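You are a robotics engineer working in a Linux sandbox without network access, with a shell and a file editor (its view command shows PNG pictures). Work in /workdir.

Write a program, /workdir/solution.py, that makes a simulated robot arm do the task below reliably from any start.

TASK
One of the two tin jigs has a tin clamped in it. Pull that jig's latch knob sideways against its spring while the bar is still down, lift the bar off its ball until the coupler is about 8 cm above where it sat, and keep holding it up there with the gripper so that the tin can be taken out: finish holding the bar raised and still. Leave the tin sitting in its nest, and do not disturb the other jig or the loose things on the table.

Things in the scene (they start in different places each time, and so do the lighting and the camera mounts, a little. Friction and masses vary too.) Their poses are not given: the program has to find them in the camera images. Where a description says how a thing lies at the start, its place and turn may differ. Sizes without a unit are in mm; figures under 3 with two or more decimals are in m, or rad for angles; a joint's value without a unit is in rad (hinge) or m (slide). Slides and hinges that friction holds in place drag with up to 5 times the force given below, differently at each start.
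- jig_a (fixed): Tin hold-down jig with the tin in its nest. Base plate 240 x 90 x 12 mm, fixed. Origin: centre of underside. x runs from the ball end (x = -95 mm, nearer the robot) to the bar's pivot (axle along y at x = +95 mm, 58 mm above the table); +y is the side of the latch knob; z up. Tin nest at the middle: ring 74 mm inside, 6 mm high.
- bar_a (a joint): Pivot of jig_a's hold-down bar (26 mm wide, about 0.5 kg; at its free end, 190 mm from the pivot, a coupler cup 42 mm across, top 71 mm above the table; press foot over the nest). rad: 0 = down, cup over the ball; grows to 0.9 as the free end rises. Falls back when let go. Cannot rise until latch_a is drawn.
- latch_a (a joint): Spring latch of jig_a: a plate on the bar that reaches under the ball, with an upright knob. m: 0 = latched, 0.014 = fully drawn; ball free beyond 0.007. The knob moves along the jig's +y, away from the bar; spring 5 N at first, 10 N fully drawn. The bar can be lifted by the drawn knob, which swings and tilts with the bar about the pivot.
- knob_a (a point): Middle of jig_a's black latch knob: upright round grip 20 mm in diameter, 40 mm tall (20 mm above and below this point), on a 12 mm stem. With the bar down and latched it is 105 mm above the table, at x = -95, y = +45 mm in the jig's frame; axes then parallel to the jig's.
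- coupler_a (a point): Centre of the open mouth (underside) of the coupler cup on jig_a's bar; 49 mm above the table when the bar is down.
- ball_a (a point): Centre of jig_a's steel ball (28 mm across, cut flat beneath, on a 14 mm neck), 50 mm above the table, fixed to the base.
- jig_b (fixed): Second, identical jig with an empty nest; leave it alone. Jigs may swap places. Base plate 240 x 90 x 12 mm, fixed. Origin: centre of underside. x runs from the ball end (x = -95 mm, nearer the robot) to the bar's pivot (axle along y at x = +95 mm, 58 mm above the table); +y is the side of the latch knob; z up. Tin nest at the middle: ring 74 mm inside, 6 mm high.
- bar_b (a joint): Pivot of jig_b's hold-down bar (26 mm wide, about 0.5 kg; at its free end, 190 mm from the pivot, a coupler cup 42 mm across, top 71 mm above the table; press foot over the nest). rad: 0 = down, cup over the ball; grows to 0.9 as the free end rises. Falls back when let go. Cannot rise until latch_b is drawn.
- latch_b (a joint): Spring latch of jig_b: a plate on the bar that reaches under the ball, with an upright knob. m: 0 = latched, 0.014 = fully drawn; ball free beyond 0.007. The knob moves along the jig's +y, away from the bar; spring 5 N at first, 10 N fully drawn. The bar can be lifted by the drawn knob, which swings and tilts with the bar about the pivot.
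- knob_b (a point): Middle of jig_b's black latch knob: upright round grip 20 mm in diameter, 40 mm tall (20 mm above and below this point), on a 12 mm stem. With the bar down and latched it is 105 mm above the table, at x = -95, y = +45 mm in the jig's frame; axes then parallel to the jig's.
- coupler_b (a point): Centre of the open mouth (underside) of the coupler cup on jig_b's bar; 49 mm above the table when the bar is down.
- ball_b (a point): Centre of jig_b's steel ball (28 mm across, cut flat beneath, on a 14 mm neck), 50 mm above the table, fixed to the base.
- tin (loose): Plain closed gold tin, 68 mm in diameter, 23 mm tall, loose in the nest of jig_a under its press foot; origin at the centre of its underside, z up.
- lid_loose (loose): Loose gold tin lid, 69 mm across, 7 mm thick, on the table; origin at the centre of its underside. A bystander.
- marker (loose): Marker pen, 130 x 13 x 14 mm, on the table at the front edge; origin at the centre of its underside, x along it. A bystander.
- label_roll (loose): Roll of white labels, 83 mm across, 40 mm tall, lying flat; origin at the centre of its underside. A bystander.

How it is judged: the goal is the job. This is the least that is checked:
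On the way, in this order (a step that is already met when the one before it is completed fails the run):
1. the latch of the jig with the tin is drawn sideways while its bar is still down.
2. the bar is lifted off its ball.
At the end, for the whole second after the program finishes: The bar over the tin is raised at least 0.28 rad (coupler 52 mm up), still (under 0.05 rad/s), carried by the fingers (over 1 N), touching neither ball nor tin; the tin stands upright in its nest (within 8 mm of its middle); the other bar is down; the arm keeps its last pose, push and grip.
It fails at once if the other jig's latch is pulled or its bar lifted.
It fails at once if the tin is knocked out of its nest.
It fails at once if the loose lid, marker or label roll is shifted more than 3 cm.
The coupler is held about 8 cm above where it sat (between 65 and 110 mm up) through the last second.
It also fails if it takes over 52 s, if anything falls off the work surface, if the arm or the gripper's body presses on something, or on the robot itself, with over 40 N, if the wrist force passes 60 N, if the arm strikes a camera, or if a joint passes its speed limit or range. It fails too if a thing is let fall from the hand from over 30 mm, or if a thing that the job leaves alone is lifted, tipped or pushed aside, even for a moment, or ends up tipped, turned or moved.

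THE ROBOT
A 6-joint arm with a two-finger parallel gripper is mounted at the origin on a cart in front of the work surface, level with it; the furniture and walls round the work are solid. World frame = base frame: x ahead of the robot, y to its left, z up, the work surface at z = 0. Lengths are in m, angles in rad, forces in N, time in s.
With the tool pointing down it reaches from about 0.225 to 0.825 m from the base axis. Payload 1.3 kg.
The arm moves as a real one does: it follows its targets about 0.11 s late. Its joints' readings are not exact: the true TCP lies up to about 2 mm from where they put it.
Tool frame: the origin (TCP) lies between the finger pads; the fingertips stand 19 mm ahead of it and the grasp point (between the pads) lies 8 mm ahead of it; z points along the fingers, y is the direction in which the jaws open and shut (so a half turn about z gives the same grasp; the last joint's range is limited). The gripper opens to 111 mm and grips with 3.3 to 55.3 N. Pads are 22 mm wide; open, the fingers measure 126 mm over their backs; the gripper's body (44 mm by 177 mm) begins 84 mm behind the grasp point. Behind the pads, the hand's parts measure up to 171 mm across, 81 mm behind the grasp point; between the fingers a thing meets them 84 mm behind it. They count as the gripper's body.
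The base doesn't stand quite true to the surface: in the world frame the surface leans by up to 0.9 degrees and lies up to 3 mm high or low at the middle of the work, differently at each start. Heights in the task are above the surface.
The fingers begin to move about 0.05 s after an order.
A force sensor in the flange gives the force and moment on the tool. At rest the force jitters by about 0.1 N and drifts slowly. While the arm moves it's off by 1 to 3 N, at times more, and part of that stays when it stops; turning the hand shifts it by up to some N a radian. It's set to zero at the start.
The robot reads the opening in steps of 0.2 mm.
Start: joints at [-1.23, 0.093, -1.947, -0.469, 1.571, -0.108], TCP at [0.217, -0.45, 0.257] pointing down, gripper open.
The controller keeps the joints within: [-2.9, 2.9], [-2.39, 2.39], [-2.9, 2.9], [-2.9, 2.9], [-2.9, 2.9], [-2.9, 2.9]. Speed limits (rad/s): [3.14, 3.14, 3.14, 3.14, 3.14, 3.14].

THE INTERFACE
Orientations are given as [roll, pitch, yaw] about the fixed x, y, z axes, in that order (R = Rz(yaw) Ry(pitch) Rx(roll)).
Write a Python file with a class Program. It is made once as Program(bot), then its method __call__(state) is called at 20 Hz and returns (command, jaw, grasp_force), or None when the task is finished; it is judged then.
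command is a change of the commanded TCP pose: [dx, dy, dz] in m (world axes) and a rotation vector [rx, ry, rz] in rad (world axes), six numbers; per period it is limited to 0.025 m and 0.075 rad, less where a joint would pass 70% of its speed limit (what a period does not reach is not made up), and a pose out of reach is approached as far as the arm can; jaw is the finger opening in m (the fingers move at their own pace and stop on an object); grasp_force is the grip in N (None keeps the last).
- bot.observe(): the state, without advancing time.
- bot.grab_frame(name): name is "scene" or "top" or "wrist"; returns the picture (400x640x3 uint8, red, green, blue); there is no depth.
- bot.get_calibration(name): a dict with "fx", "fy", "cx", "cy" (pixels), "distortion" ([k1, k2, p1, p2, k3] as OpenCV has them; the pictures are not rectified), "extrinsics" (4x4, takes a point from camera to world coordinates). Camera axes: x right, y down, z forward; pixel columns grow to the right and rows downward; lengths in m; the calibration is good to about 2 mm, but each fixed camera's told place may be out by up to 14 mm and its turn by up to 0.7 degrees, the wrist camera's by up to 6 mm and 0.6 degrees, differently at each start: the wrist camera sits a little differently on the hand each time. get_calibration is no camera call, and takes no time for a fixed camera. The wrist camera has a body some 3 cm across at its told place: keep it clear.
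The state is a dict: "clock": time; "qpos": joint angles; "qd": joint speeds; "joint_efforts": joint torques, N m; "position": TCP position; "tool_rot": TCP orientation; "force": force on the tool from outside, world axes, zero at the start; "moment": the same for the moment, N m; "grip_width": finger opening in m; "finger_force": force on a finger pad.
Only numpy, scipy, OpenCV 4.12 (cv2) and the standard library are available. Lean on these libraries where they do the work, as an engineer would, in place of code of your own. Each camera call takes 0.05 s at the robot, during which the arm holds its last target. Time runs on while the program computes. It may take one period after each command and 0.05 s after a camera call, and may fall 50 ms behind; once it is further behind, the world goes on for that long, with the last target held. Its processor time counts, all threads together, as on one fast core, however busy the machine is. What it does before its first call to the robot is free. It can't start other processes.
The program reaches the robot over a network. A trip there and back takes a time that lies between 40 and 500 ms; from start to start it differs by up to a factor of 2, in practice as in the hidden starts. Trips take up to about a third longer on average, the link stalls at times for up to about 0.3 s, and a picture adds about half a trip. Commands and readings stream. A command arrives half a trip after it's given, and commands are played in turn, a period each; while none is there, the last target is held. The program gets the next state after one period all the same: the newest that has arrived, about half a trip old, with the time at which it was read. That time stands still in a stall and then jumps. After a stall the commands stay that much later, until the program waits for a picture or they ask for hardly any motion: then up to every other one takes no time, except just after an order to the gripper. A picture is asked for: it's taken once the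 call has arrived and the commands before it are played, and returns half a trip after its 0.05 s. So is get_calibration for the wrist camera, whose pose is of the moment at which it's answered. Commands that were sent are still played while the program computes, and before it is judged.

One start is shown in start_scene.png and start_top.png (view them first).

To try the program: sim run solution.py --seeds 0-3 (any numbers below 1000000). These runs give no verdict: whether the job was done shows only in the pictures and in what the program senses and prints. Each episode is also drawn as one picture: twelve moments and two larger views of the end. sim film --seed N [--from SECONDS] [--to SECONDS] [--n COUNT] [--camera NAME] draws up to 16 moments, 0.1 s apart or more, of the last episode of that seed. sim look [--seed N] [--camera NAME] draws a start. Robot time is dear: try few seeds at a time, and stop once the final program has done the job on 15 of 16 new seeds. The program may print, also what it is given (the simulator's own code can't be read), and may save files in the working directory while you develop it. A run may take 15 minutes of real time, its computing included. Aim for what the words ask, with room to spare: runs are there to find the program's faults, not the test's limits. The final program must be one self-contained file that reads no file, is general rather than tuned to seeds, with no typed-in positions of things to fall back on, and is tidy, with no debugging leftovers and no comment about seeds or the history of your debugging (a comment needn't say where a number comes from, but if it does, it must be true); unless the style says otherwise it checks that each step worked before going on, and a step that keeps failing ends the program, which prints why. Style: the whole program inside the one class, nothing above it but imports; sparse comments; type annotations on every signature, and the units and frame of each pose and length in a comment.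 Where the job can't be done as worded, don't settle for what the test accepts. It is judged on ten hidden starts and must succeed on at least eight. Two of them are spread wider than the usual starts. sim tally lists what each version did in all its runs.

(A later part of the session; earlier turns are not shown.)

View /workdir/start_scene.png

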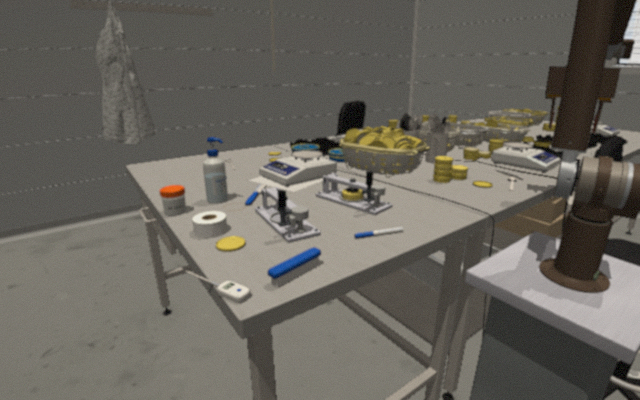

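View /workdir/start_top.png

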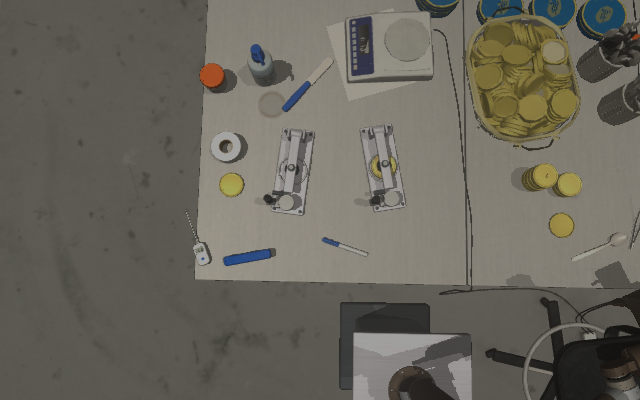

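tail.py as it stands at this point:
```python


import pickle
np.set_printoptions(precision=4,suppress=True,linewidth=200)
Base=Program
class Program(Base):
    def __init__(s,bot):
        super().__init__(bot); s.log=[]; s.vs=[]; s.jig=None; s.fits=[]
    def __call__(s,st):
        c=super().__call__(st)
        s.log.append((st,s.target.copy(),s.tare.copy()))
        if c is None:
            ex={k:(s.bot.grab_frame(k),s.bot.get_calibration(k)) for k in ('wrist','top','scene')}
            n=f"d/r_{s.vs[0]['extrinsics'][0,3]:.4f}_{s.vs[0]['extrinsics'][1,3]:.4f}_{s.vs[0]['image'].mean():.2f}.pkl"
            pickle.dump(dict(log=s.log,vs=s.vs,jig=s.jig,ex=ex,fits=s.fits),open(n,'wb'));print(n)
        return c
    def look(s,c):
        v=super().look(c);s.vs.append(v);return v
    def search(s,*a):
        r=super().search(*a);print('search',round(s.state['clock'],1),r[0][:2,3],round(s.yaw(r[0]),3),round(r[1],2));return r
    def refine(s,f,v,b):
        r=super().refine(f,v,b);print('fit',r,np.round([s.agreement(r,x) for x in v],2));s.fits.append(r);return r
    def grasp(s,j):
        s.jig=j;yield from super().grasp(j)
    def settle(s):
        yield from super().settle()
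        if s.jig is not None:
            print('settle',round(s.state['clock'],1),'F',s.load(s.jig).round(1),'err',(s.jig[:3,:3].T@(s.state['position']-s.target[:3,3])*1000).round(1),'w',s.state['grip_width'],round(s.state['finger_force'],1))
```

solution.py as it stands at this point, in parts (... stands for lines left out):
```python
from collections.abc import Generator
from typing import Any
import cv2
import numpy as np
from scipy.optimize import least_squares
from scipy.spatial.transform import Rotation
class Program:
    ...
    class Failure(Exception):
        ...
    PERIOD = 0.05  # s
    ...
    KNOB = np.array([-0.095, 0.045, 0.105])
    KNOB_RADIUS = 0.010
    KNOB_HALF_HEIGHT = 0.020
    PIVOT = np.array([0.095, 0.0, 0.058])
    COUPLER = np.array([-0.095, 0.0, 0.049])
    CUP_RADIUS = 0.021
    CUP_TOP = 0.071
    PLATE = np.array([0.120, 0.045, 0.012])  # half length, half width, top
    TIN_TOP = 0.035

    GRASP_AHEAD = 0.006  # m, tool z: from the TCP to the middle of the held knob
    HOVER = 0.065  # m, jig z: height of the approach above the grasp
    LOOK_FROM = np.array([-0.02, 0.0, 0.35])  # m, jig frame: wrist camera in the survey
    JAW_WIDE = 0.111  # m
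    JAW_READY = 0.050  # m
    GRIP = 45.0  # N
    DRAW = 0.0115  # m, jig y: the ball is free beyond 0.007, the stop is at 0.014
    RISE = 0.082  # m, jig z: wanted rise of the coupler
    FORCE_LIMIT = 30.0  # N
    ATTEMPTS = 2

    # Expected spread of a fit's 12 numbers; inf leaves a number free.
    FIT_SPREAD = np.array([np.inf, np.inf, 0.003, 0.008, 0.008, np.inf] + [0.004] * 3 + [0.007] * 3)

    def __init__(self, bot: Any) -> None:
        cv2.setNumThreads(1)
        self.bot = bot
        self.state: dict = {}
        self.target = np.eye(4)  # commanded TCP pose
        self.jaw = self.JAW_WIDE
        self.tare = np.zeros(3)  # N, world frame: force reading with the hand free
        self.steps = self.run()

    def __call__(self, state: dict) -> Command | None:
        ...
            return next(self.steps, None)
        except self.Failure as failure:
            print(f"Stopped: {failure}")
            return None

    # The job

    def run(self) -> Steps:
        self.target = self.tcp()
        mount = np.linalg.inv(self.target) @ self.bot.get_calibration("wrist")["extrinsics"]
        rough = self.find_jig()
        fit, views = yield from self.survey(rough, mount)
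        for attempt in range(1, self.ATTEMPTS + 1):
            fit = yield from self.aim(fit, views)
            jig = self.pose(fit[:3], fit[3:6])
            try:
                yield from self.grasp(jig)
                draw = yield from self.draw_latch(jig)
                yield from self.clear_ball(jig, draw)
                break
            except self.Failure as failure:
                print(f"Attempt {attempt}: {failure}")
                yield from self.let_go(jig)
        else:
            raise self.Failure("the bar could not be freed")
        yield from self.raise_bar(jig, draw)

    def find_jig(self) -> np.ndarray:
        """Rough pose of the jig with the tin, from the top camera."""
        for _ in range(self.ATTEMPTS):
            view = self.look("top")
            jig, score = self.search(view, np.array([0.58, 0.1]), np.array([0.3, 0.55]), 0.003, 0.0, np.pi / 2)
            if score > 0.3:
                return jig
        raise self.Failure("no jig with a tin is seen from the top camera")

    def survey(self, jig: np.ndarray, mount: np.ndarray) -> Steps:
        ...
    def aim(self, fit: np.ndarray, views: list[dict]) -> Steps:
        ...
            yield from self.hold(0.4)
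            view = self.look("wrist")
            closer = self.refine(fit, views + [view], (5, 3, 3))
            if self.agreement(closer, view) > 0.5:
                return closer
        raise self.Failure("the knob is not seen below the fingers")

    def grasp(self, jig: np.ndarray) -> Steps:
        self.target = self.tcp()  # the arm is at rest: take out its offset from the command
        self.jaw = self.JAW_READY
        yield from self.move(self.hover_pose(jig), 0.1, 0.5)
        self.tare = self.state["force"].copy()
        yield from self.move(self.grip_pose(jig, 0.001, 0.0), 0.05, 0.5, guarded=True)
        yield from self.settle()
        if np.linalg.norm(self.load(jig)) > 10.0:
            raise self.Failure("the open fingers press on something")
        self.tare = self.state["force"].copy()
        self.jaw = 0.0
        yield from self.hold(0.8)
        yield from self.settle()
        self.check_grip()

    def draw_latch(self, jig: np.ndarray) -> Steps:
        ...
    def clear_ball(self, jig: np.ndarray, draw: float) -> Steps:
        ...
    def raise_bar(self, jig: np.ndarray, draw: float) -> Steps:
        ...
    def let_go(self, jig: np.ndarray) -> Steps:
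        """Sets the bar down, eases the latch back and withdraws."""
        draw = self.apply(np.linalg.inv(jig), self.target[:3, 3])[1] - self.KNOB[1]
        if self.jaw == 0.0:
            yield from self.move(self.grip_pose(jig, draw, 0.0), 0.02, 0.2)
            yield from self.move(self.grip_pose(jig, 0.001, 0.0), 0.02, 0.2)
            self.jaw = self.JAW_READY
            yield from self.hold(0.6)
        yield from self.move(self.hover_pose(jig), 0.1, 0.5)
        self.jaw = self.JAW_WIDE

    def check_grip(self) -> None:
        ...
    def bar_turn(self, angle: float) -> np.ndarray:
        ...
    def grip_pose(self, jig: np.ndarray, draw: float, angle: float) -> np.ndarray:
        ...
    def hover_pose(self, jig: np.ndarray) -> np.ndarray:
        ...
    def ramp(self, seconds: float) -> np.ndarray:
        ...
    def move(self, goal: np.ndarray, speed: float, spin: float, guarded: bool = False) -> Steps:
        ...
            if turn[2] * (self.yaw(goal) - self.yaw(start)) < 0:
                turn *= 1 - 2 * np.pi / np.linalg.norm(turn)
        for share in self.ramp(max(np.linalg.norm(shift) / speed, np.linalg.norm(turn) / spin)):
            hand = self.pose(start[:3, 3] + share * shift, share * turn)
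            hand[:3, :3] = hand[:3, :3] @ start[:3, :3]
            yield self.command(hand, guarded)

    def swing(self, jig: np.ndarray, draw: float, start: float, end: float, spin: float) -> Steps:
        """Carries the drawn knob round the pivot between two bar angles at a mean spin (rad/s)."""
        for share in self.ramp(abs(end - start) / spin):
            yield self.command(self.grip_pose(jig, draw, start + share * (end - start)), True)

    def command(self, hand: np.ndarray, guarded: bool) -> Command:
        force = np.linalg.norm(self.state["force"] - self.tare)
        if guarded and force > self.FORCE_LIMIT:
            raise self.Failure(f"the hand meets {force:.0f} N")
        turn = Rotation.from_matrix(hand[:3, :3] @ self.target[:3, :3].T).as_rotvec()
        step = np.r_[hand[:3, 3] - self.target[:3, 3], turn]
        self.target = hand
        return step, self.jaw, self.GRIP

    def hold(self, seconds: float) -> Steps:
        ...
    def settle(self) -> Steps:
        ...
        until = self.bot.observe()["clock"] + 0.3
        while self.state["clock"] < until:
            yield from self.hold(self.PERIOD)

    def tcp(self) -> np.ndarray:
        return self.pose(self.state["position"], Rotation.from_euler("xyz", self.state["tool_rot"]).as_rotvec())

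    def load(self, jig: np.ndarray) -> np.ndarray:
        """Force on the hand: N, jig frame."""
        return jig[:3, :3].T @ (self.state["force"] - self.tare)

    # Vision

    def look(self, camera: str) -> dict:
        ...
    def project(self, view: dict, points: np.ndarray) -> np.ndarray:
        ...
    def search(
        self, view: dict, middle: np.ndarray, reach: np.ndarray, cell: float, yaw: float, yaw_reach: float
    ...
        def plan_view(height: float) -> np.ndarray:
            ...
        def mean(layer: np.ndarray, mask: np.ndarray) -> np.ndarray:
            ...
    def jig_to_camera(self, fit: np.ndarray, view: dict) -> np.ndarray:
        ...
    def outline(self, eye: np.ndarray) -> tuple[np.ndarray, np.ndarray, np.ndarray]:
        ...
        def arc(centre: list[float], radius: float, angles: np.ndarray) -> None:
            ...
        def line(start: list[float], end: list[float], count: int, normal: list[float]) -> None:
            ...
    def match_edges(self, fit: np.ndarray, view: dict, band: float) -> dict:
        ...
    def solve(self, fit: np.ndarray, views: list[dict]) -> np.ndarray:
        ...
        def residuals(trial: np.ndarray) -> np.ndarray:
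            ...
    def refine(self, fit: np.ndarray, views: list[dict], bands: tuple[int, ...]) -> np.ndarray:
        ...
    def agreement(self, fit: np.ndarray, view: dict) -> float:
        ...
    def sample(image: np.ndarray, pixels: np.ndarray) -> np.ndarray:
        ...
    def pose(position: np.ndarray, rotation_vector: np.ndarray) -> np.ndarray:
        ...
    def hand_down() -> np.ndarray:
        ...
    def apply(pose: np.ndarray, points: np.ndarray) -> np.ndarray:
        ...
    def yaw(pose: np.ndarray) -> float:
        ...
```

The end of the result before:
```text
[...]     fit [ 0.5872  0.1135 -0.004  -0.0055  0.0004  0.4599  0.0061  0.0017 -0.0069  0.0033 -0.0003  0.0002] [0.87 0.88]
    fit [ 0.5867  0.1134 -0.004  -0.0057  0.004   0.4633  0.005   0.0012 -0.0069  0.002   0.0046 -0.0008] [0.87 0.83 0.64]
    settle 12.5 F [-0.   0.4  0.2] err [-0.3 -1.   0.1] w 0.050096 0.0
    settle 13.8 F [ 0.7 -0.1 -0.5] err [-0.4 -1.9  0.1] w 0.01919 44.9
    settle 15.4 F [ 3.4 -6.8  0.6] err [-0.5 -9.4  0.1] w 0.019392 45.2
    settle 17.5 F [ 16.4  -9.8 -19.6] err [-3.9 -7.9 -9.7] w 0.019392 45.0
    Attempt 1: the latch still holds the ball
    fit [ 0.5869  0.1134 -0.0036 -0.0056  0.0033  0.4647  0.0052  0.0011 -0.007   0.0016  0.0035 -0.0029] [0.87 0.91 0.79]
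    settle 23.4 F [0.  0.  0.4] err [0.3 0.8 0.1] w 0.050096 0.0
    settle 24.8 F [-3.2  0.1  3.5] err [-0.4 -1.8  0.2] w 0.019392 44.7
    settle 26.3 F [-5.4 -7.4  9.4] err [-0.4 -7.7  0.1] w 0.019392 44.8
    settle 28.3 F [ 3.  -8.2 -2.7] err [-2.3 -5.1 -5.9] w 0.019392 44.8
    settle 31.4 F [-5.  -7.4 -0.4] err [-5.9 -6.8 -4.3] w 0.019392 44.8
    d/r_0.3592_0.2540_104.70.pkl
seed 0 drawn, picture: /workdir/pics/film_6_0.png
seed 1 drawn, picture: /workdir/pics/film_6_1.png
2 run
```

```bash
cd /workdir; cat > pl.py <<'E'
import sys,pickle,numpy as np
from scipy.spatial.transform import Rotation as Rot
np.set_printoptions(precision=1,suppress=True,linewidth=200,floatmode='fixed')
D=pickle.load(open(sys.argv[1],'rb'));J=D['jig'];R=J[:3,:3];t0,t1,k=map(float,sys.argv[2:5])
for st,T,tare in [l for l in D['log'] if t0<=l[0]['clock']<=t1][::int(k)]:
    f=lambda p:(R.T@(p-J[:3,3])-[-.095,.045,.111])*1000
    Rm=Rot.from_euler('xyz',st['tool_rot']).as_matrix()
    print(f"{st['clock']:.2f}",'cmd',f(T[:3,3]),'pos',f(st['position']),'rerr',R.T@Rot.from_matrix(Rm@T[:3,:3].T).as_rotvec()*1000,'F',R.T@(st['force']-tare),'M',R.T@st['moment']*10,round(st['grip_width']*1000,1),round(st['finger_force']))
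E
python3 pl.py d/r_0.3592_0.2540_104.70.pkl 10 35 4
```

View /workdir/pics/film_6_1.png

```text
10.33 cmd [-5.4 -6.0 66.6] pos [-6.5 -7.3 66.9] rerr [ 0.6 -2.3 -5.7] F [ 4.1  5.4 -0.1] M [ 0.3 -0.1  1.1] 111.1 0
10.53 cmd [-1.0 -0.2 65.0] pos [-6.6 -7.4 66.9] rerr [  3.5 -12.5 -32.4] F [3.8 5.5 0.1] M [ 0.3 -0.0  1.0] 111.1 0
10.72 cmd [ 0.0  1.1 63.6] pos [-6.9 -7.5 66.8] rerr [  1.1 -12.7 -32.4] F [-0.1 -0.2  0.3] M [ 0.2 -0.3  1.0] 87.3 0
10.93 cmd [-0.0  1.1 55.9] pos [-2.6 -2.7 65.9] rerr [ 0.4 -4.0 -9.6] F [-0.1  0.1  0.2] M [ 0.4 -0.2  1.1] 54.1 0
11.14 cmd [-0.0  1.1 43.2] pos [ 0.4  3.1 62.0] rerr [ 5.4 -1.5  3.0] F [-0.2  0.2 -0.5] M [0.3 0.0 1.2] 50.1 0
11.33 cmd [-0.0  1.1 28.4] pos [ 2.1  0.4 54.4] rerr [-3.6 -4.2  2.2] F [0.2 0.9 0.4] M [ 0.3 -0.1  1.0] 50.1 0
11.51 cmd [-0.0  1.1 14.4] pos [ 0.9  1.5 41.1] rerr [-0.1 -1.7  2.4] F [ 0.0 -0.3 -0.3] M [ 0.3 -0.1  1.1] 50.1 0
11.73 cmd [-0.0  1.1  3.8] pos [ 0.4  2.0 23.9] rerr [ 2.8 -1.2  2.1] F [-0.0 -0.1 -0.1] M [ 0.4 -0.1  1.1] 50.1 0
11.94 cmd [-0.0  1.1 -0.3] pos [-0.2  0.9 10.1] rerr [ 1.3 -0.1  0.1] F [-0.0 -0.2  0.3] M [ 0.3 -0.0  1.0] 50.1 0
12.32 cmd [-0.0  1.1 -0.3] pos [-0.3  0.2 -0.2] rerr [ 0.0 -0.3 -0.6] F [0.1 0.2 0.2] M [ 0.4 -0.3  1.2] 50.1 0
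12.50 cmd [-0.0  1.1 -0.3] pos [-0.3  0.2 -0.2] rerr [-0.2 -0.5 -0.5] F [0.0 0.0 0.0] M [ 0.3 -0.3  1.0] 50.1 0
12.73 cmd [-0.0  1.1 -0.3] pos [-0.4  0.2 -0.3] rerr [-0.2 -0.3 -0.5] F [-0.2 -0.0  0.2] M [ 0.4 -0.2  1.2] 50.1 0
12.94 cmd [-0.0  1.1 -0.3] pos [-0.4  0.2 -0.3] rerr [-0.2 -0.3 -0.6] F [-0.1 -0.1  0.1] M [ 0.3 -0.3  1.2] 36.6 0
13.12 cmd [-0.0  1.1 -0.3] pos [-0.5 -0.8 -0.2] rerr [ 2.0 -1.3  0.5] F [0.4 0.7 0.9] M [ 2.4 -0.0  1.1] 19.2 45
13.32 cmd [-0.0  1.1 -0.3] pos [-0.5 -0.7 -0.2] rerr [ 0.8 -0.9  0.2] F [ 0.7  0.0 -0.3] M [ 1.2 -1.1  1.1] 19.2 45
13.65 cmd [-0.0  1.1 -0.3] pos [-0.5 -0.7 -0.2] rerr [ 0.7 -0.8  0.3] F [ 0.8 -0.2 -0.2] M [ 1.1 -1.3  1.1] 19.2 45
13.92 cmd [-0.0  1.4 -0.3] pos [-0.5 -0.7 -0.2] rerr [ 0.6 -0.8  0.3] F [ 0.7 -0.0 -0.3] M [ 1.0 -1.1  1.1] 19.2 45
14.10 cmd [-0.0  3.4 -0.3] pos [-0.5 -0.7 -0.2] rerr [ 0.5 -0.8  0.3] F [ 0.5  0.1 -0.3] M [ 1.0 -1.2  1.1] 19.2 45
14.30 cmd [-0.0  6.4 -0.3] pos [-0.5 -0.7 -0.2] rerr [ 0.5 -0.9 -0.1] F [ 1.0 -0.3 -0.2] M [ 0.7 -1.6  1.3] 19.2 45
14.51 cmd [-0.0  9.4 -0.3] pos [-0.6 -0.7 -0.2] rerr [ 0.1 -1.3 -0.3] F [ 2.7 -0.6 -0.4] M [-0.4 -5.2  1.3] 19.2 45
14.71 cmd [-0.0 11.3 -0.3] pos [-0.6 -0.2 -0.2] rerr [-12.8   1.6  -2.0] F [ 5.6 -4.4 -2.4] M [ -3.3 -11.3   1.2] 19.4 45
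15.12 cmd [-0.0 11.6 -0.3] pos [-0.6  2.2 -0.2] rerr [-17.6   2.2  -3.5] F [ 3.3 -6.6  0.7] M [-5.3 -7.6  1.6] 19.4 45
15.30 cmd [-0.0 11.6 -0.3] pos [-0.6  2.3 -0.2] rerr [-17.7   2.2  -3.6] F [ 3.1 -6.5  0.5] M [-5.1 -7.5  1.3] 19.4 45
15.51 cmd [ 0.1 11.6  0.0] pos [-0.6  2.3 -0.2] rerr [-17.7   0.5  -3.6] F [ 3.3 -6.5  0.7] M [-5.2 -7.4  1.5] 19.4 45
15.72 cmd [ 0.4 11.6  1.3] pos [-0.5  2.3 -0.2] rerr [-17.7  -6.1  -3.6] F [ 3.3 -6.8  0.6] M [-5.1 -7.5  1.5] 19.4 45
15.89 cmd [ 1.0 11.6  3.2] pos [-0.6  2.3 -0.2] rerr [-17.7 -15.7  -3.8] F [ 3.8 -6.6  0.3] M [-5.3 -8.6  1.3] 19.4 45
16.12 cmd [ 1.7 11.6  5.4] pos [-0.5  2.8 -0.2] rerr [-16.5 -18.5  -5.7] F [ 4.7 -6.9  1.9] M [ -6.1 -12.7   1.1] 19.4 45
16.32 cmd [ 2.4 11.6  7.6] pos [-0.4  3.6  0.0] rerr [-13.5 -16.8  -8.5] F [ 8.1 -6.8 -3.4] M [ -7.7 -19.9   1.5] 19.4 45
16.51 cmd [ 3.0 11.6  9.4] pos [-0.2  3.7  0.8] rerr [-12.5 -14.2 -10.5] F [ 9.2 -7.7 -7.1] M [ -8.6 -24.0   1.7] 19.4 45
16.72 cmd [ 3.4 11.6 10.7] pos [-0.3  3.8  1.0] rerr [-11.3  -4.7 -19.2] F [ 12.7  -8.5 -12.6] M [-10.7 -31.2   1.7] 19.4 45
16.92 cmd [ 3.5 11.6 11.0] pos [-0.3  3.8  1.2] rerr [-10.3   6.6 -20.9] F [ 15.1  -9.6 -17.0] M [-12.5 -36.3   1.4] 19.4 45
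17.34 cmd [ 3.5 11.6 11.0] pos [-0.4  3.7  1.3] rerr [ -9.3  16.9 -21.6] F [ 16.3  -9.9 -19.8] M [-13.4 -39.5   1.5] 19.4 45
17.52 cmd [ 2.9 11.6  8.9] pos [-0.4  3.7  1.3] rerr [ -9.1  27.9 -21.6] F [ 16.5  -9.9 -19.6] M [-13.4 -39.6   1.3] 19.4 45
17.72 cmd [ 1.0 11.6  3.1] pos [-0.4  3.7  1.3] rerr [ -8.8  58.9 -21.7] F [ 16.5  -9.8 -19.6] M [-13.5 -39.6   1.5] 19.4 45
17.96 cmd [-0.0 11.6 -0.3] pos [-0.5  3.9  1.1] rerr [-13.3  60.1 -19.1] F [ 11.3  -8.7 -15.3] M [ -9.9 -24.7   1.8] 19.4 45
18.15 cmd [-0.0  7.9 -0.3] pos [-0.9  5.2  0.7] rerr [-17.9  24.8 -10.7] F [ 8.2 -7.7 -7.5] M [ -7.1 -12.8   1.4] 19.4 45
18.37 cmd [-0.0  2.2 -0.3] pos [-1.1  5.2 -0.1] rerr [-19.3   6.4  -7.4] F [ 6.2 -7.1 -3.5] M [-5.4 -7.3  1.1] 19.4 45
18.56 cmd [-0.0  1.1 -0.3] pos [-1.2  2.2 -0.1] rerr [-16.5   3.9  -7.8] F [ 6.8 -5.9 -3.0] M [-4.6 -9.2  1.1] 19.4 45
18.77 cmd [-0.0  1.1 -0.3] pos [-1.3 -0.3 -0.2] rerr [-9.9  0.9 -9.5] F [ 7.9 -3.7 -0.6] M [ -2.9 -10.1   1.1] 19.4 45
18.97 cmd [-0.0  1.1 -0.3] pos [-2.1  2.1 -1.8] rerr [-4.1  4.8 -0.2] F [ 1.1 -0.6  0.0] M [-0.1 -1.0  0.9] 41.6 0
19.17 cmd [-0.0  1.1  3.8] pos [-2.3  3.1 -2.1] rerr [1.0 4.6 2.0] F [-1.4 -0.4 -0.6] M [0.5 0.4 1.1] 49.9 0
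19.36 cmd [-0.0  1.1 28.4] pos [-1.1  1.3 -0.9] rerr [0.1 1.0 0.2] F [ 0.2 -0.2 -0.6] M [ 0.5 -0.3  1.0] 50.1 0
19.53 cmd [-0.0  1.1 55.9] pos [-2.3  1.0  0.3] rerr [ 4.2 10.6 -1.0] F [-0.4 -0.6 -2.0] M [0.5 0.1 1.1] 50.1 0
19.76 cmd [ 0.0  1.1 64.7] pos [-1.0  0.4 28.8] rerr [ 3.3  6.8 -1.0] F [ 0.3 -0.7 -0.3] M [ 0.4 -0.2  1.2] 50.1 0
19.96 cmd [ 0.0  1.1 64.7] pos [-0.4  0.1 54.8] rerr [ 2.3  3.9 -1.0] F [0.0 0.1 0.1] M [ 0.4 -0.2  1.0] 50.1 0
20.16 cmd [ 0.0  1.1 64.7] pos [-0.8  0.2 62.4] rerr [ 2.3  3.5 -1.1] F [-0.0  0.2 -0.5] M [ 0.4 -0.1  1.1] 63.4 0
20.37 cmd [ 0.0  1.1 64.7] pos [-0.7  0.0 63.7] rerr [ 1.1  1.6 -1.1] F [-0.1 -0.2 -0.7] M [ 0.5 -0.1  1.1] 96.2 0
20.54 cmd [-0.4 -0.1 64.6] pos [-0.5 -0.1 64.3] rerr [0.4 0.6 0.2] F [ 0.1 -0.2 -0.5] M [ 0.4 -0.2  1.0] 110.5 0
21.33 cmd [-0.1  0.6 64.9] pos [-0.4 -0.2 64.7] rerr [-0.0  0.5 -1.9] F [-0.1 -0.4 -0.4] M [ 0.3 -0.1  1.1] 111.1 0
21.55 cmd [ 0.0  1.0 64.7] pos [-0.3  0.2 64.7] rerr [-0.1  0.6 -2.0] F [0.0 0.0 0.0] M [ 0.4 -0.2  1.2] 89.9 0
21.74 cmd [ 0.0  1.0 58.7] pos [ 0.1  1.3 64.8] rerr [0.4 0.2 0.1] F [-0.4 -0.1 -0.1] M [ 0.5 -0.2  1.0] 59.6 0
21.93 cmd [ 0.0  1.0 47.0] pos [ 0.1  1.5 64.8] rerr [0.1 0.3 0.7] F [-0.1 -0.1 -0.1] M [ 0.2 -0.3  1.1] 50.1 0
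22.15 cmd [ 0.0  1.0 32.5] pos [ 3.1  0.4 63.0] rerr [ -4.6 -12.6   0.6] F [0.2 0.0 0.3] M [ 0.4 -0.2  1.2] 50.1 0
22.35 cmd [-0.0  1.0 18.0] pos [ 1.2  1.2 46.5] rerr [-1.5 -4.2  0.7] F [-0.5 -0.2  0.7] M [ 0.4 -0.2  1.3] 50.1 0
22.56 cmd [-0.0  1.0  6.3] pos [ 0.5  1.6 29.5] rerr [-0.3 -0.8  1.4] F [ 0.4 -0.2  0.5] M [ 0.4 -0.3  1.2] 50.1 0
22.74 cmd [-0.0  1.0  0.3] pos [ 0.3  1.7 16.1] rerr [-0.0  0.1  1.5] F [-0.2 -0.6  0.1] M [ 0.4 -0.3  1.2] 50.1 0
23.14 cmd [-0.0  1.0  0.0] pos [0.2 1.8 0.3] rerr [-0.2  0.3  1.8] F [-0.1  0.2  0.2] M [ 0.3 -0.3  1.0] 50.1 0
23.32 cmd [-0.0  1.0  0.0] pos [0.3 1.8 0.2] rerr [-0.4 -0.4  1.9] F [-0.2  0.1  0.2] M [ 0.4 -0.2  1.0] 50.1 0
23.57 cmd [-0.0  1.0  0.0] pos [0.2 1.8 0.1] rerr [-0.3 -0.1  1.9] F [-0.2  0.1 -0.2] M [ 0.4 -0.3  1.2] 50.1 0
23.77 cmd [-0.0  1.0  0.0] pos [0.3 1.8 0.1] rerr [-0.4 -0.2  1.9] F [ 0.1  0.0 -0.1] M [ 0.4 -0.2  1.2] 40.2 0
23.95 cmd [-0.0  1.0  0.0] pos [-0.5 -0.7  0.2] rerr [-7.2  2.1  1.9] F [-1.3  0.7  2.3] M [2.1 4.4 1.2] 19.4 45
24.13 cmd [-0.0  1.0  0.0] pos [-0.5 -0.7  0.2] rerr [-7.0  1.9  1.7] F [-1.3 -0.1  1.1] M [0.6 2.1 1.0] 19.4 45
24.58 cmd [-0.0  1.0  0.0] pos [-0.5 -0.8  0.2] rerr [-2.9  0.7  1.7] F [-2.0  0.1  1.8] M [-0.5  4.7  1.1] 19.4 45
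24.78 cmd [-0.0  1.3  0.0] pos [-0.4 -0.8  0.2] rerr [-2.6  0.5  1.9] F [-3.4  0.3  3.9] M [-0.5  7.2  1.2] 19.4 45
24.97 cmd [-0.0  3.3  0.0] pos [-0.4 -0.8  0.2] rerr [-2.6  0.5  2.0] F [-3.8  0.1  4.4] M [-0.7  7.7  1.1] 19.4 45
25.20 cmd [-0.0  6.2  0.0] pos [-0.4 -0.8  0.2] rerr [-2.5  0.3  2.0] F [-3.6 -0.3  4.5] M [-1.3  7.3  1.3] 19.4 45
25.39 cmd [-0.0  9.2  0.0] pos [-0.5 -0.6  0.2] rerr [-6.3  0.6 -0.4] F [-2.7 -2.8  3.9] M [-5.7  5.3  1.5] 19.4 45
25.59 cmd [-0.0 11.2  0.0] pos [-0.4  1.0  0.2] rerr [-11.5   1.7  -2.3] F [-3.1 -5.9  5.3] M [-9.9  6.6  1.9] 19.4 45
26.01 cmd [-0.0 11.5  0.0] pos [-0.4  3.8  0.1] rerr [-14.8   1.9  -3.4] F [-5.3 -7.1  9.2] M [-11.1  11.6   2.2] 19.4 45
26.21 cmd [-0.0 11.5  0.0] pos [-0.3  3.9  0.1] rerr [-14.8   1.9  -3.6] F [-5.2 -7.3  9.3] M [-11.1  11.5   2.1] 19.4 45
26.40 cmd [ 0.2 11.5  0.6] pos [-0.4  3.9  0.1] rerr [-14.8  -1.0  -3.5] F [-5.2 -7.3  9.3] M [-11.0  11.5   2.1] 19.4 45
26.60 cmd [ 0.6 11.5  2.0] pos [-0.3  3.9  0.1] rerr [-14.9  -8.7  -3.5] F [-5.4 -7.3  9.4] M [-11.0  11.5   2.1] 19.4 45
26.80 cmd [ 1.2 11.5  4.0] pos [-0.4  4.0  0.1] rerr [-14.2 -18.2  -4.0] F [-4.2 -7.7 10.3] M [-11.5   8.1   2.0] 19.4 45
27.01 cmd [ 1.9 11.5  6.2] pos [-0.3  4.9  0.2] rerr [-11.6 -20.3  -4.9] F [-1.3 -7.5  6.5] M [-13.1   1.1   1.6] 19.4 45
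27.21 cmd [ 2.5 11.5  8.4] pos [-0.3  5.6  0.4] rerr [ -9.0 -20.7  -6.6] F [ 1.0 -8.2  1.8] M [-14.0  -5.5   1.3] 19.4 45
27.42 cmd [ 3.1 11.5 10.1] pos [-0.2  6.4  0.7] rerr [ -6.1 -14.4  -7.7] F [ 3.6 -8.1 -2.8] M [-15.3 -12.0   1.8] 19.4 45
27.62 cmd [ 3.5 11.5 11.2] pos [0.4 6.4 2.6] rerr [-6.3 -7.8 -7.9] F [ 3.1 -8.0 -2.1] M [-15.1 -11.1   1.8] 19.4 45
28.09 cmd [ 3.5 11.5 11.3] pos [1.1 6.4 5.3] rerr [-6.1  8.2 -8.6] F [ 2.9 -7.9 -2.4] M [-15.1 -10.7   2.2] 19.4 45
28.29 cmd [ 3.5 11.5 11.3] pos [1.2 6.4 5.3] rerr [-6.1  8.5 -8.7] F [ 3.0 -8.2 -2.4] M [-15.0 -10.8   2.3] 19.4 45
28.48 cmd [ 4.0 11.5 12.6] pos [1.2 6.4 5.3] rerr [-6.1  1.7 -8.6] F [ 2.9 -8.0 -2.5] M [-14.9 -10.8   2.1] 19.4 45
28.69 cmd [ 5.3 11.5 16.2] pos [1.2 6.4 5.4] rerr [ -5.8 -16.3  -8.5] F [ 2.9 -8.0 -2.7] M [-14.9 -11.3   2.1] 19.4 45
28.88 cmd [ 7.4 11.5 21.5] pos [1.6 6.4 6.7] rerr [ -6.2 -37.7  -8.4] F [ 2.8 -7.8 -2.6] M [-15.1 -10.8   2.4] 19.4 45
29.08 cmd [10.2 11.5 28.2] pos [ 2.7  6.4 10.2] rerr [ -6.5 -52.9 -10.1] F [ 2.3 -8.2 -2.5] M [-14.8  -9.9   2.7] 19.4 45
29.26 cmd [13.8 11.5 35.7] pos [ 4.1  6.3 14.4] rerr [ -6.5 -67.9 -10.0] F [ 1.2 -7.6 -2.6] M [-14.4  -8.6   2.9] 19.4 45
29.49 cmd [18.0 11.5 43.5] pos [ 6.8  6.3 21.6] rerr [ -6.7 -67.7 -11.0] F [ 0.2 -7.6 -2.2] M [-13.7  -6.6   3.5] 19.4 45
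29.68 cmd [22.5 11.5 51.2] pos [ 9.9  6.2 29.6] rerr [ -7.2 -76.1  -9.0] F [ 1.1 -7.7 -3.5] M [-13.6  -6.3   4.1] 19.4 45
29.89 cmd [27.3 11.5 58.5] pos [14.6  6.1 40.1] rerr [ -7.1 -75.0  -4.5] F [ 2.5 -8.1 -5.1] M [-13.7  -8.0   5.1] 19.4 45
30.07 cmd [31.8 11.5 64.9] pos [18.2  6.0 46.7] rerr [ -7.2 -74.0  -4.3] F [ 0.6 -7.4 -4.0] M [-12.8  -5.4   5.1] 19.4 45
30.29 cmd [35.8 11.5 70.0] pos [22.9  5.8 54.7] rerr [ -7.6 -56.8  -4.3] F [-1.5 -7.5 -2.5] M [-12.4  -2.1   5.6] 19.4 45
30.48 cmd [38.9 11.5 73.8] pos [26.9  5.4 60.7] rerr [ -8.1 -42.9  -4.2] F [-2.3 -7.1 -2.0] M [-11.9   0.7   6.0] 19.4 45
30.65 cmd [40.6 11.5 75.8] pos [29.9  5.1 65.1] rerr [ -8.4 -28.0  -4.0] F [-3.6 -6.8 -0.8] M [-11.4   2.9   6.2] 19.4 45
31.13 cmd [40.8 11.5 76.1] pos [34.9  4.7 71.7] rerr [-8.8 12.3 -3.7] F [-4.9 -7.0 -0.3] M [-11.0   5.9   6.5] 19.4 45
31.33 cmd [40.8 11.5 76.1] pos [34.9  4.7 71.8] rerr [-8.7 13.1 -3.7] F [-4.9 -7.0 -0.6] M [-10.9   5.5   6.6] 19.4 45
31.54 cmd [40.8 11.5 76.1] pos [34.9  4.7 71.8] rerr [-8.7 13.1 -3.7] F [-4.9 -7.1 -0.3] M [-11.1   5.5   6.6] 19.4 45
31.73 cmd [40.8 11.5 76.1] pos [34.9  4.7 71.8] rerr [-8.7 13.1 -3.7] F [-5.1 -7.0 -0.2] M [-10.9   5.3   6.4] 19.4 45
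```

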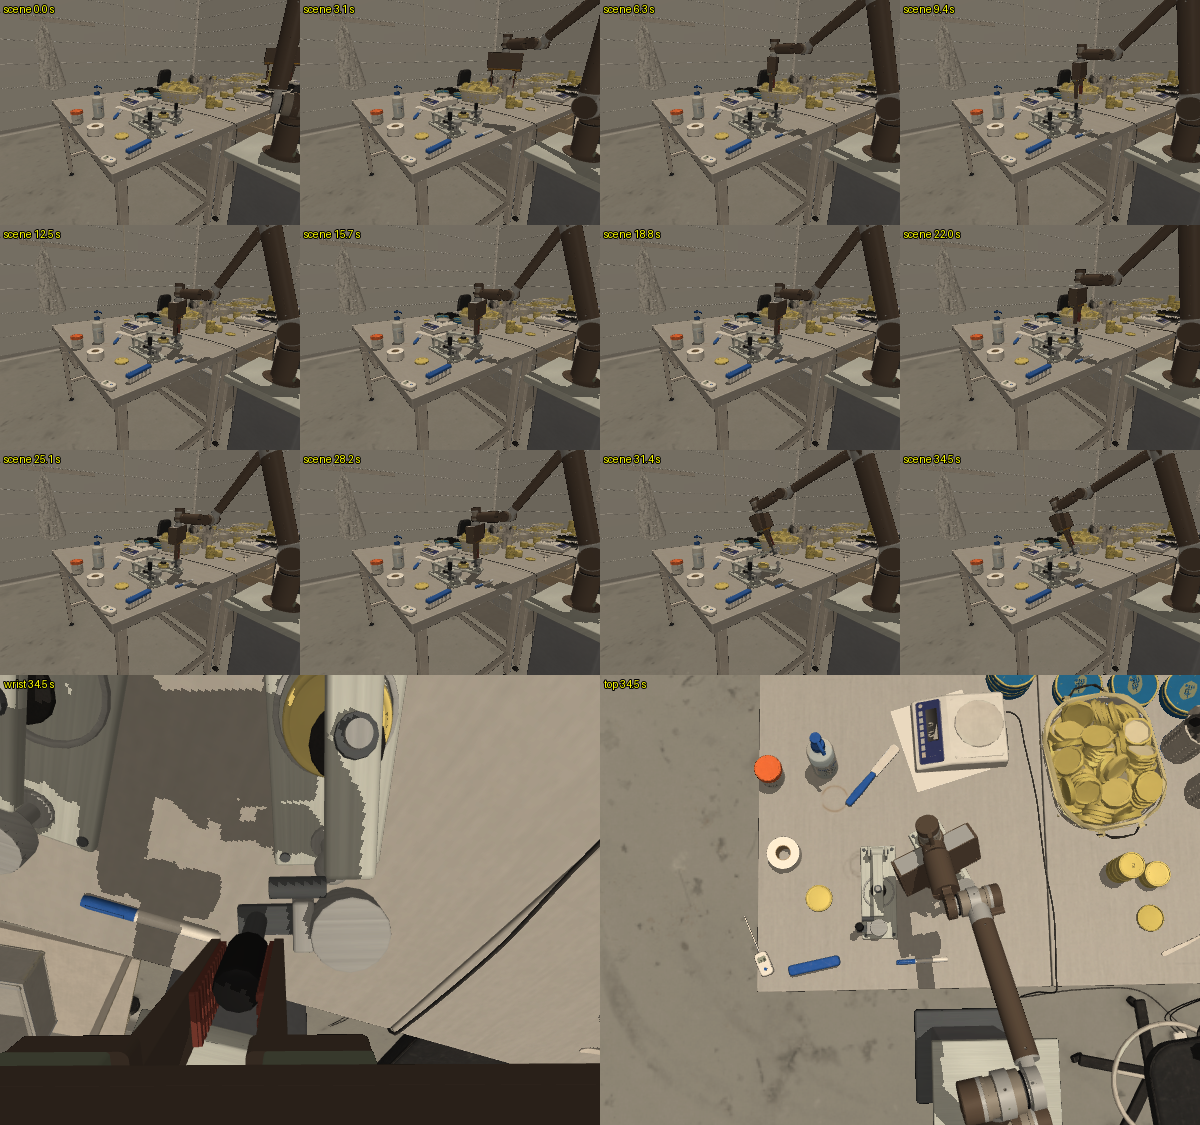

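```bash
cd /workdir; python3 - <<'E'
s=open('solution.py').read()
a=s.index('    def run(self)');b=s.index('    def find_jig')
s=s[:a]+'''    def run(self) -> Steps:
        self.target = self.tcp()
        mount = np.linalg.inv(self.target) @ self.bot.get_calibration("wrist")["extrinsics"]
        fit, views = yield from self.survey(self.find_jig(), mount)
        for attempt in range(1, self.ATTEMPTS + 1):
            fit = yield from self.aim(fit, views)
            self.jig = self.pose(fit[:3], fit[3:6])
            try:
                yield from self.grasp()
                yield from self.draw_latch()
                yield from self.clear_ball()
                yield from self.raise_bar()
                return
            except self.Failure as failure:
                print(f"Attempt {attempt}: {failure}")
                yield from self.let_go()
        raise self.Failure("the bar could not be raised")

'''+s[b:]
a=s.index('    def grasp(self');b=s.index('    # Motion')
s=s[:a]+'''    def grasp(self) -> Steps:
        self.target = self.tcp()  # the arm is at rest: take out its offset from the command
        self.draw = self.angle = 0.0
        self.jaw = self.JAW_READY
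        self.tare = self.state["force"].copy()
        yield from self.move(self.hover_pose(self.jig), 0.05, 0.2)
        yield from self.move(self.grip_pose(self.jig, 0.0, 0.0), 0.04, 0.2, guarded=True)
        yield from self.settle()
        if np.linalg.norm(self.load()) > 10.0:
            raise self.Failure("the open fingers press on something")
        self.tare = self.state["force"].copy()
        self.jaw = 0.0
        yield from self.hold(0.5)
        yield from self.settle()
        self.check_grip()
        self.rest = self.apply(np.linalg.inv(self.jig), self.state["position"])

    def draw_latch(self) -> Steps:
        """The arm gives under the spring, so the command is advanced until the knob has come."""
        for _ in range(5):
            drawn, _ = self.progress()
            pull = -self.load()[1]
            if drawn > self.DRAW_ENOUGH or (drawn > self.DRAW_FREE and pull > self.STOP_FORCE):
                if pull < 3.0:
                    raise self.Failure(f"the latch spring is not felt ({pull:.1f} N)")
                return
            yield from self.carry(max(self.draw + self.DRAW_FULL - drawn, self.DRAW_FULL + self.SAG), self.angle)
        raise self.Failure(f"the latch comes only {1000 * self.progress()[0]:.1f} mm")

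    def clear_ball(self) -> Steps:
        """Lifts in short steps, which keep the force low should the latch still hold."""
        for angle in (0.05, 0.09, 0.12):
            yield from self.carry(self.draw, angle, 0.05)
            yield from self.draw_latch()
            if self.progress()[1] > 0.025:
                return
            if -self.load()[2] > 15.0:
                break
        raise self.Failure("the latch still holds the ball")

    def raise_bar(self) -> Steps:
        x, _, z = self.PIVOT - self.COUPLER
        wanted = np.arcsin((self.RISE - z) / np.hypot(x, z)) + np.arctan2(z, x)
        for _ in range(4):
            yield from self.carry(self.draw, self.angle + np.clip(wanted - self.progress()[1], -0.1, wanted))
            before = self.progress()[1]
            yield from self.hold(0.8)
            self.check_grip()
            angle = self.progress()[1]
            rise = self.apply(self.bar_turn(angle), self.COUPLER)[2] - self.COUPLER[2]
            if abs(rise - self.RISE) < 0.006 and abs(angle - before) < 0.005:
                print(f"Holding the bar with the coupler {1000 * rise:.0f} mm up")
                return
        raise self.Failure("the bar does not come to rest at its height")

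    def let_go(self) -> Steps:
        """Sets a held bar down and eases its latch back, then opens and withdraws."""
        yield from self.settle()
        if self.holding():
            yield from self.swing(self.draw, 0.0, 0.15, guarded=False)
            yield from self.swing(0.0, 0.0, 0.15, guarded=False)
        self.jaw = self.JAW_READY
        yield from self.hold(0.6)
        above = self.target.copy()
        above[2, 3] += self.HOVER
        yield from self.move(above, 0.1, 0.5)
        self.jaw = self.JAW_WIDE

    def holding(self) -> bool:
        return abs(self.state["grip_width"] - 2 * self.KNOB_RADIUS) < 0.004 and self.state["finger_force"] > 10.0

    def check_grip(self) -> None:
        if not self.holding():
            raise self.Failure(f"the knob is not in the fingers (opening {1000 * self.state['grip_width']:.1f} mm)")

    def progress(self) -> tuple[float, float]:
        """Latch draw (m, jig y) and bar angle (rad), from how the TCP has moved since the grasp."""
        now = self.apply(np.linalg.inv(self.jig), self.state["position"]) - self.PIVOT
        rest = self.rest - self.PIVOT
        return now[1] - rest[1], np.arctan2(now[2], -now[0]) - np.arctan2(rest[2], -rest[0])

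'''+s[b:]
a=s.index('    def swing(self');b=s.index('    def command')
s=s[:a]+'''    def swing(self, draw: float, angle: float, spin: float, guarded: bool) -> Steps:
        """Takes the held knob to a latch draw (m, jig y) and bar angle at a mean spin (rad/s)."""
        start = np.array([self.draw, self.angle])
        change = [draw, angle] - start
        for share in self.ramp(max(abs(change[0]) / self.DRAW_SPEED, abs(change[1]) / spin)):
            self.draw, self.angle = start + share * change
            yield self.command(self.grip_pose(self.jig, self.draw, self.angle), guarded)

    def carry(self, draw: float, angle: float, spin: float = 0.13) -> Steps:
        """A guarded swing that ends at rest with the grip checked."""
        yield from self.swing(draw, angle, spin, guarded=True)
        yield from self.settle()
        self.check_grip()

'''+s[b:]
s=s.replace('''def load(self, jig: np.ndarray)''','def load(self)').replace('return jig[:3, :3].T @ (self.state["force"]','return self.jig[:3, :3].T @ (self.state["force"]')
s=s.replace('self.grip_pose(jig, 0.001, 0.0)','self.grip_pose(jig, 0.0, 0.0)')
s=s.replace('''    DRAW = 0.0115  # m, jig y: the ball is free beyond 0.007, the stop is at 0.014
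    RISE = 0.082 ''','''    DRAW_FREE = 0.007  # m, jig y: the ball is free beyond this
    DRAW_ENOUGH = 0.0105  # m, jig y
    DRAW_FULL = 0.014  # m, jig y: the latch's stop
    SAG = 0.004  # m, jig y: allowance for the arm giving under the spring
    DRAW_SPEED = 0.015  # m/s
    STOP_FORCE = 14.0  # N: more than the spring gives, so the latch is at its stop
    RISE = 0.082 ''')
s=s.replace('''        self.steps = self.run()''','''        self.jig = np.eye(4)  # pose of the jig with the tin
        self.rest = np.zeros(3)  # m, jig frame: TCP on the knob before the draw
        self.draw = 0.0  # m, jig y: commanded latch draw
        self.angle = 0.0  # rad: commanded bar angle
        self.steps = self.run()''')
s=s.replace("for _ in range(5):\n            drawn, _ = self.progress()","for _ in range(5):\n            drawn = self.progress()[0]")
open('solution.py','w').write(s)
t=open('tail.py').read()
t=t.replace("s.jig=None; ","").replace('''    def grasp(s,j):
        s.jig=j;yield from super().grasp(j)
''','').replace("if s.jig is not None:","if 1:").replace("s.load(s.jig)","s.load()").replace("'w',","'cmd',np.round([s.draw*1000,s.angle],3),'got',np.round(np.array(s.progress())*[1000,1],3) if s.rest.any() else '','w',").replace("fits=s.fits","fits=s.fits,rest=s.rest,prog=s.progress()")
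open('tail.py','w').write(t)
E
cat solution.py tail.py > dbg.py; sim run dbg.py --seeds 0-2
```

```text
seed 0: ran (26.76 s, 1.54 s of it while the program computed)
  peaks (forces smoothed over 0.04 s; joint_speed as a share of its limit): {'wrist_N': 18.83, 'joint_speed': 0.57}
  printed:
    search 0.4 [0.607 0.247] -0.371 0.96
    search 4.9 [0.601 0.251] -0.354 0.96
    fit [ 0.5988  0.2514 -0.0015 -0.0002 -0.0005 -0.3681  0.      0.0006 -0.0026 -0.0002  0.0003  0.0001] [0.97]
    search 8.3 [0.5948 0.2474] -0.351 0.98
    fit [ 0.5928  0.2481 -0.0018 -0.0011  0.0032 -0.3722  0.      0.0007 -0.0032  0.002   0.0019  0.0004] [0.98]
    fit [ 0.5958  0.2487 -0.0017 -0.0015  0.0018 -0.3705  0.001  -0.0013 -0.0034  0.0028  0.0044  0.001 ] [0.97 0.98]
    fit [ 0.5957  0.2489 -0.0016 -0.0015  0.0024 -0.3683 -0.0001 -0.0021 -0.0035  0.0008  0.0083  0.0003] [0.95 0.99 0.94]
    settle 13.2 F [ 0.2 -0.1  0.1] err [0.1 0.2 0.2] cmd [0. 0.] got  w 0.050096 0.0
    settle 14.2 F [-1.3 -1.4  1.2] err [ 0.1 -0.1  0.1] cmd [0. 0.] got  w 0.01919 45.0
    settle 15.9 F [ -7.3 -10.6  12.8] err [ 0.3 -4.3  0. ] cmd [18.  0.] got [13.813 -0.   ] w 0.019392 45.0
    settle 17.4 F [-6.9 -8.7  4.4] err [-1.8 -6.8 -9.1] cmd [18.    0.05] got [11.282  0.002] w 0.019392 45.3
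    settle 18.6 F [-7.6 -9.2  3. ] err [ -3.5  -7.5 -13.4] cmd [18.    0.09] got [10.569  0.019] w 0.019392 45.1
    settle 19.7 F [-8.  -8.8  3.4] err [ -4.4  -7.1 -14.4] cmd [18.    0.12] got [11.043  0.043] w 0.019392 45.1
    settle 23.4 F [-12.4 -12.2   9.8] err [-8.7 -3.9 -6.2] cmd [18.     0.518] got [14.236  0.464] w 0.019392 45.0
    Holding the bar with the coupler 86 mm up
    d/r_0.3518_0.2483_109.03.pkl
seed 1: ran (25.24 s, 1.53 s of it while the program computed)
  peaks (forces smoothed over 0.04 s; joint_speed as a share of its limit): {'wrist_N': 14.01, 'joint_speed': 0.55}
  printed:
    search 0.4 [0.58  0.133] 0.479 0.93
    search 4.5 [0.592 0.119] 0.463 0.98
    fit [ 0.5914  0.119  -0.0041 -0.0023  0.0008  0.462  -0.      0.0016 -0.007  -0.0009 -0.0019 -0.0004] [0.87]
    search 8.0 [0.5834 0.113 ] 0.479 1.0
    fit [ 0.5831  0.1118 -0.0022 -0.     -0.0016  0.4558 -0.      0.0009 -0.0038  0.0001 -0.0011 -0.0003] [0.74]
    fit [ 0.5872  0.1135 -0.004  -0.0055  0.0004  0.4599  0.0061  0.0017 -0.0069  0.0033 -0.0003  0.0002] [0.87 0.88]
    fit [ 0.5868  0.1134 -0.004  -0.0057  0.0038  0.4625  0.005   0.0013 -0.0069  0.0023  0.0046 -0.0002] [0.87 0.82 0.61]
    settle 12.8 F [-0.2  0.7  0.5] err [-0.3 -0.9  0.1] cmd [0. 0.] got  w 0.050096 0.0
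    settle 13.9 F [-0.  -0.1  0.1] err [-0.3 -0.9 -0. ] cmd [0. 0.] got  w 0.01919 45.0
    settle 15.6 F [-0.1 -8.4  5.3] err [ -0.3 -12.   -0.1] cmd [18.  0.] got [ 6.895 -0.   ] w 0.019392 45.3
    settle 16.7 F [  0.9 -10.1   4.1] err [ -0.4 -13.7  -0. ] cmd [25.105  0.   ] got [12.272 -0.   ] w 0.019392 45.3
    settle 18.2 F [  7.5 -10.1  -4. ] err [ -1.6 -11.9  -3.1] cmd [25.105  0.05 ] got [14.05   0.033] w 0.019392 45.2
    settle 21.9 F [ 0.7 -9.4 -3.9] err [ -5.2 -14.3  -2.4] cmd [25.105  0.458] got [11.681  0.432] w 0.019392 45.1
    Holding the bar with the coupler 80 mm up
    d/r_0.3592_0.2540_104.70.pkl
seed 2: ran (27.34 s, 1.52 s of it while the program computed)
  peaks (forces smoothed over 0.04 s; joint_speed as a share of its limit): {'wrist_N': 24.67, 'joint_speed': 0.56}
  printed:
    search 0.4 [0.565 0.331] -0.171 0.92
    search 5.1 [0.553 0.329] -0.187 0.97
    fit [ 0.5509  0.329  -0.0023  0.0014 -0.0025 -0.2085  0.      0.0009 -0.004   0.0008  0.0019  0.0004] [0.96]
    search 8.4 [0.5509 0.321 ] -0.192 0.98
    fit [ 0.5478  0.3212 -0.0023  0.0027 -0.0058 -0.2101  0.      0.0009 -0.0041 -0.0035 -0.003  -0.0007] [0.97]
    fit [ 0.5516  0.3252 -0.0024  0.0032 -0.0081 -0.2092  0.001  -0.0032 -0.005  -0.0002 -0.0022 -0.0005] [0.93 0.97]
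    fit [ 0.5504  0.3254 -0.0029  0.0008 -0.0022 -0.2102 -0.0005 -0.0032 -0.0062 -0.0009  0.0038  0.0023] [0.9  0.91 0.93]
    settle 13.2 F [0.  0.3 0.1] err [0.3 0.2 0. ] cmd [0. 0.] got  w 0.050096 0.0
    settle 14.2 F [-2.1 -2.9  2.5] err [ 0.9 -1.2 -0.3] cmd [0. 0.] got  w 0.019392 44.9
    settle 15.9 F [ -8.  -10.6  14.4] err [ 0.8 -5.  -0.3] cmd [18.  0.] got [14.17 -0.  ] w 0.019392 45.0
    settle 17.5 F [-7.  -9.   5.6] err [-1.3 -7.4 -9.6] cmd [18.    0.05] got [11.802  0.001] w 0.019392 45.2
    settle 18.7 F [-7.5 -8.5  1.6] err [ -3.3  -9.1 -15.4] cmd [18.    0.09] got [10.042  0.01 ] w 0.019392 45.2
    settle 19.7 F [-7.8 -9.6  0.3] err [ -2.9 -10.9 -13.5] cmd [21.958  0.09 ] got [12.198  0.02 ] w 0.019392 45.1
    settle 20.7 F [ -8.2 -10.    1.1] err [ -3.7  -9.9 -14.5] cmd [21.958  0.12 ] got [13.206  0.044] w 0.019392 45.2
    settle 24.2 F [-15.2 -17.    8.6] err [-8.4 -8.3 -8.2] cmd [21.958  0.517] got [14.826  0.458] w 0.019392 45.1
    Holding the bar with the coupler 85 mm up
    d/r_0.3307_0.2260_109.23.pkl
seed 0 drawn, picture: /workdir/pics/film_9_0.png
seed 1 drawn, picture: /workdir/pics/film_9_1.png
seed 2 drawn, picture: /workdir/pics/film_9_2.png
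3 run
```

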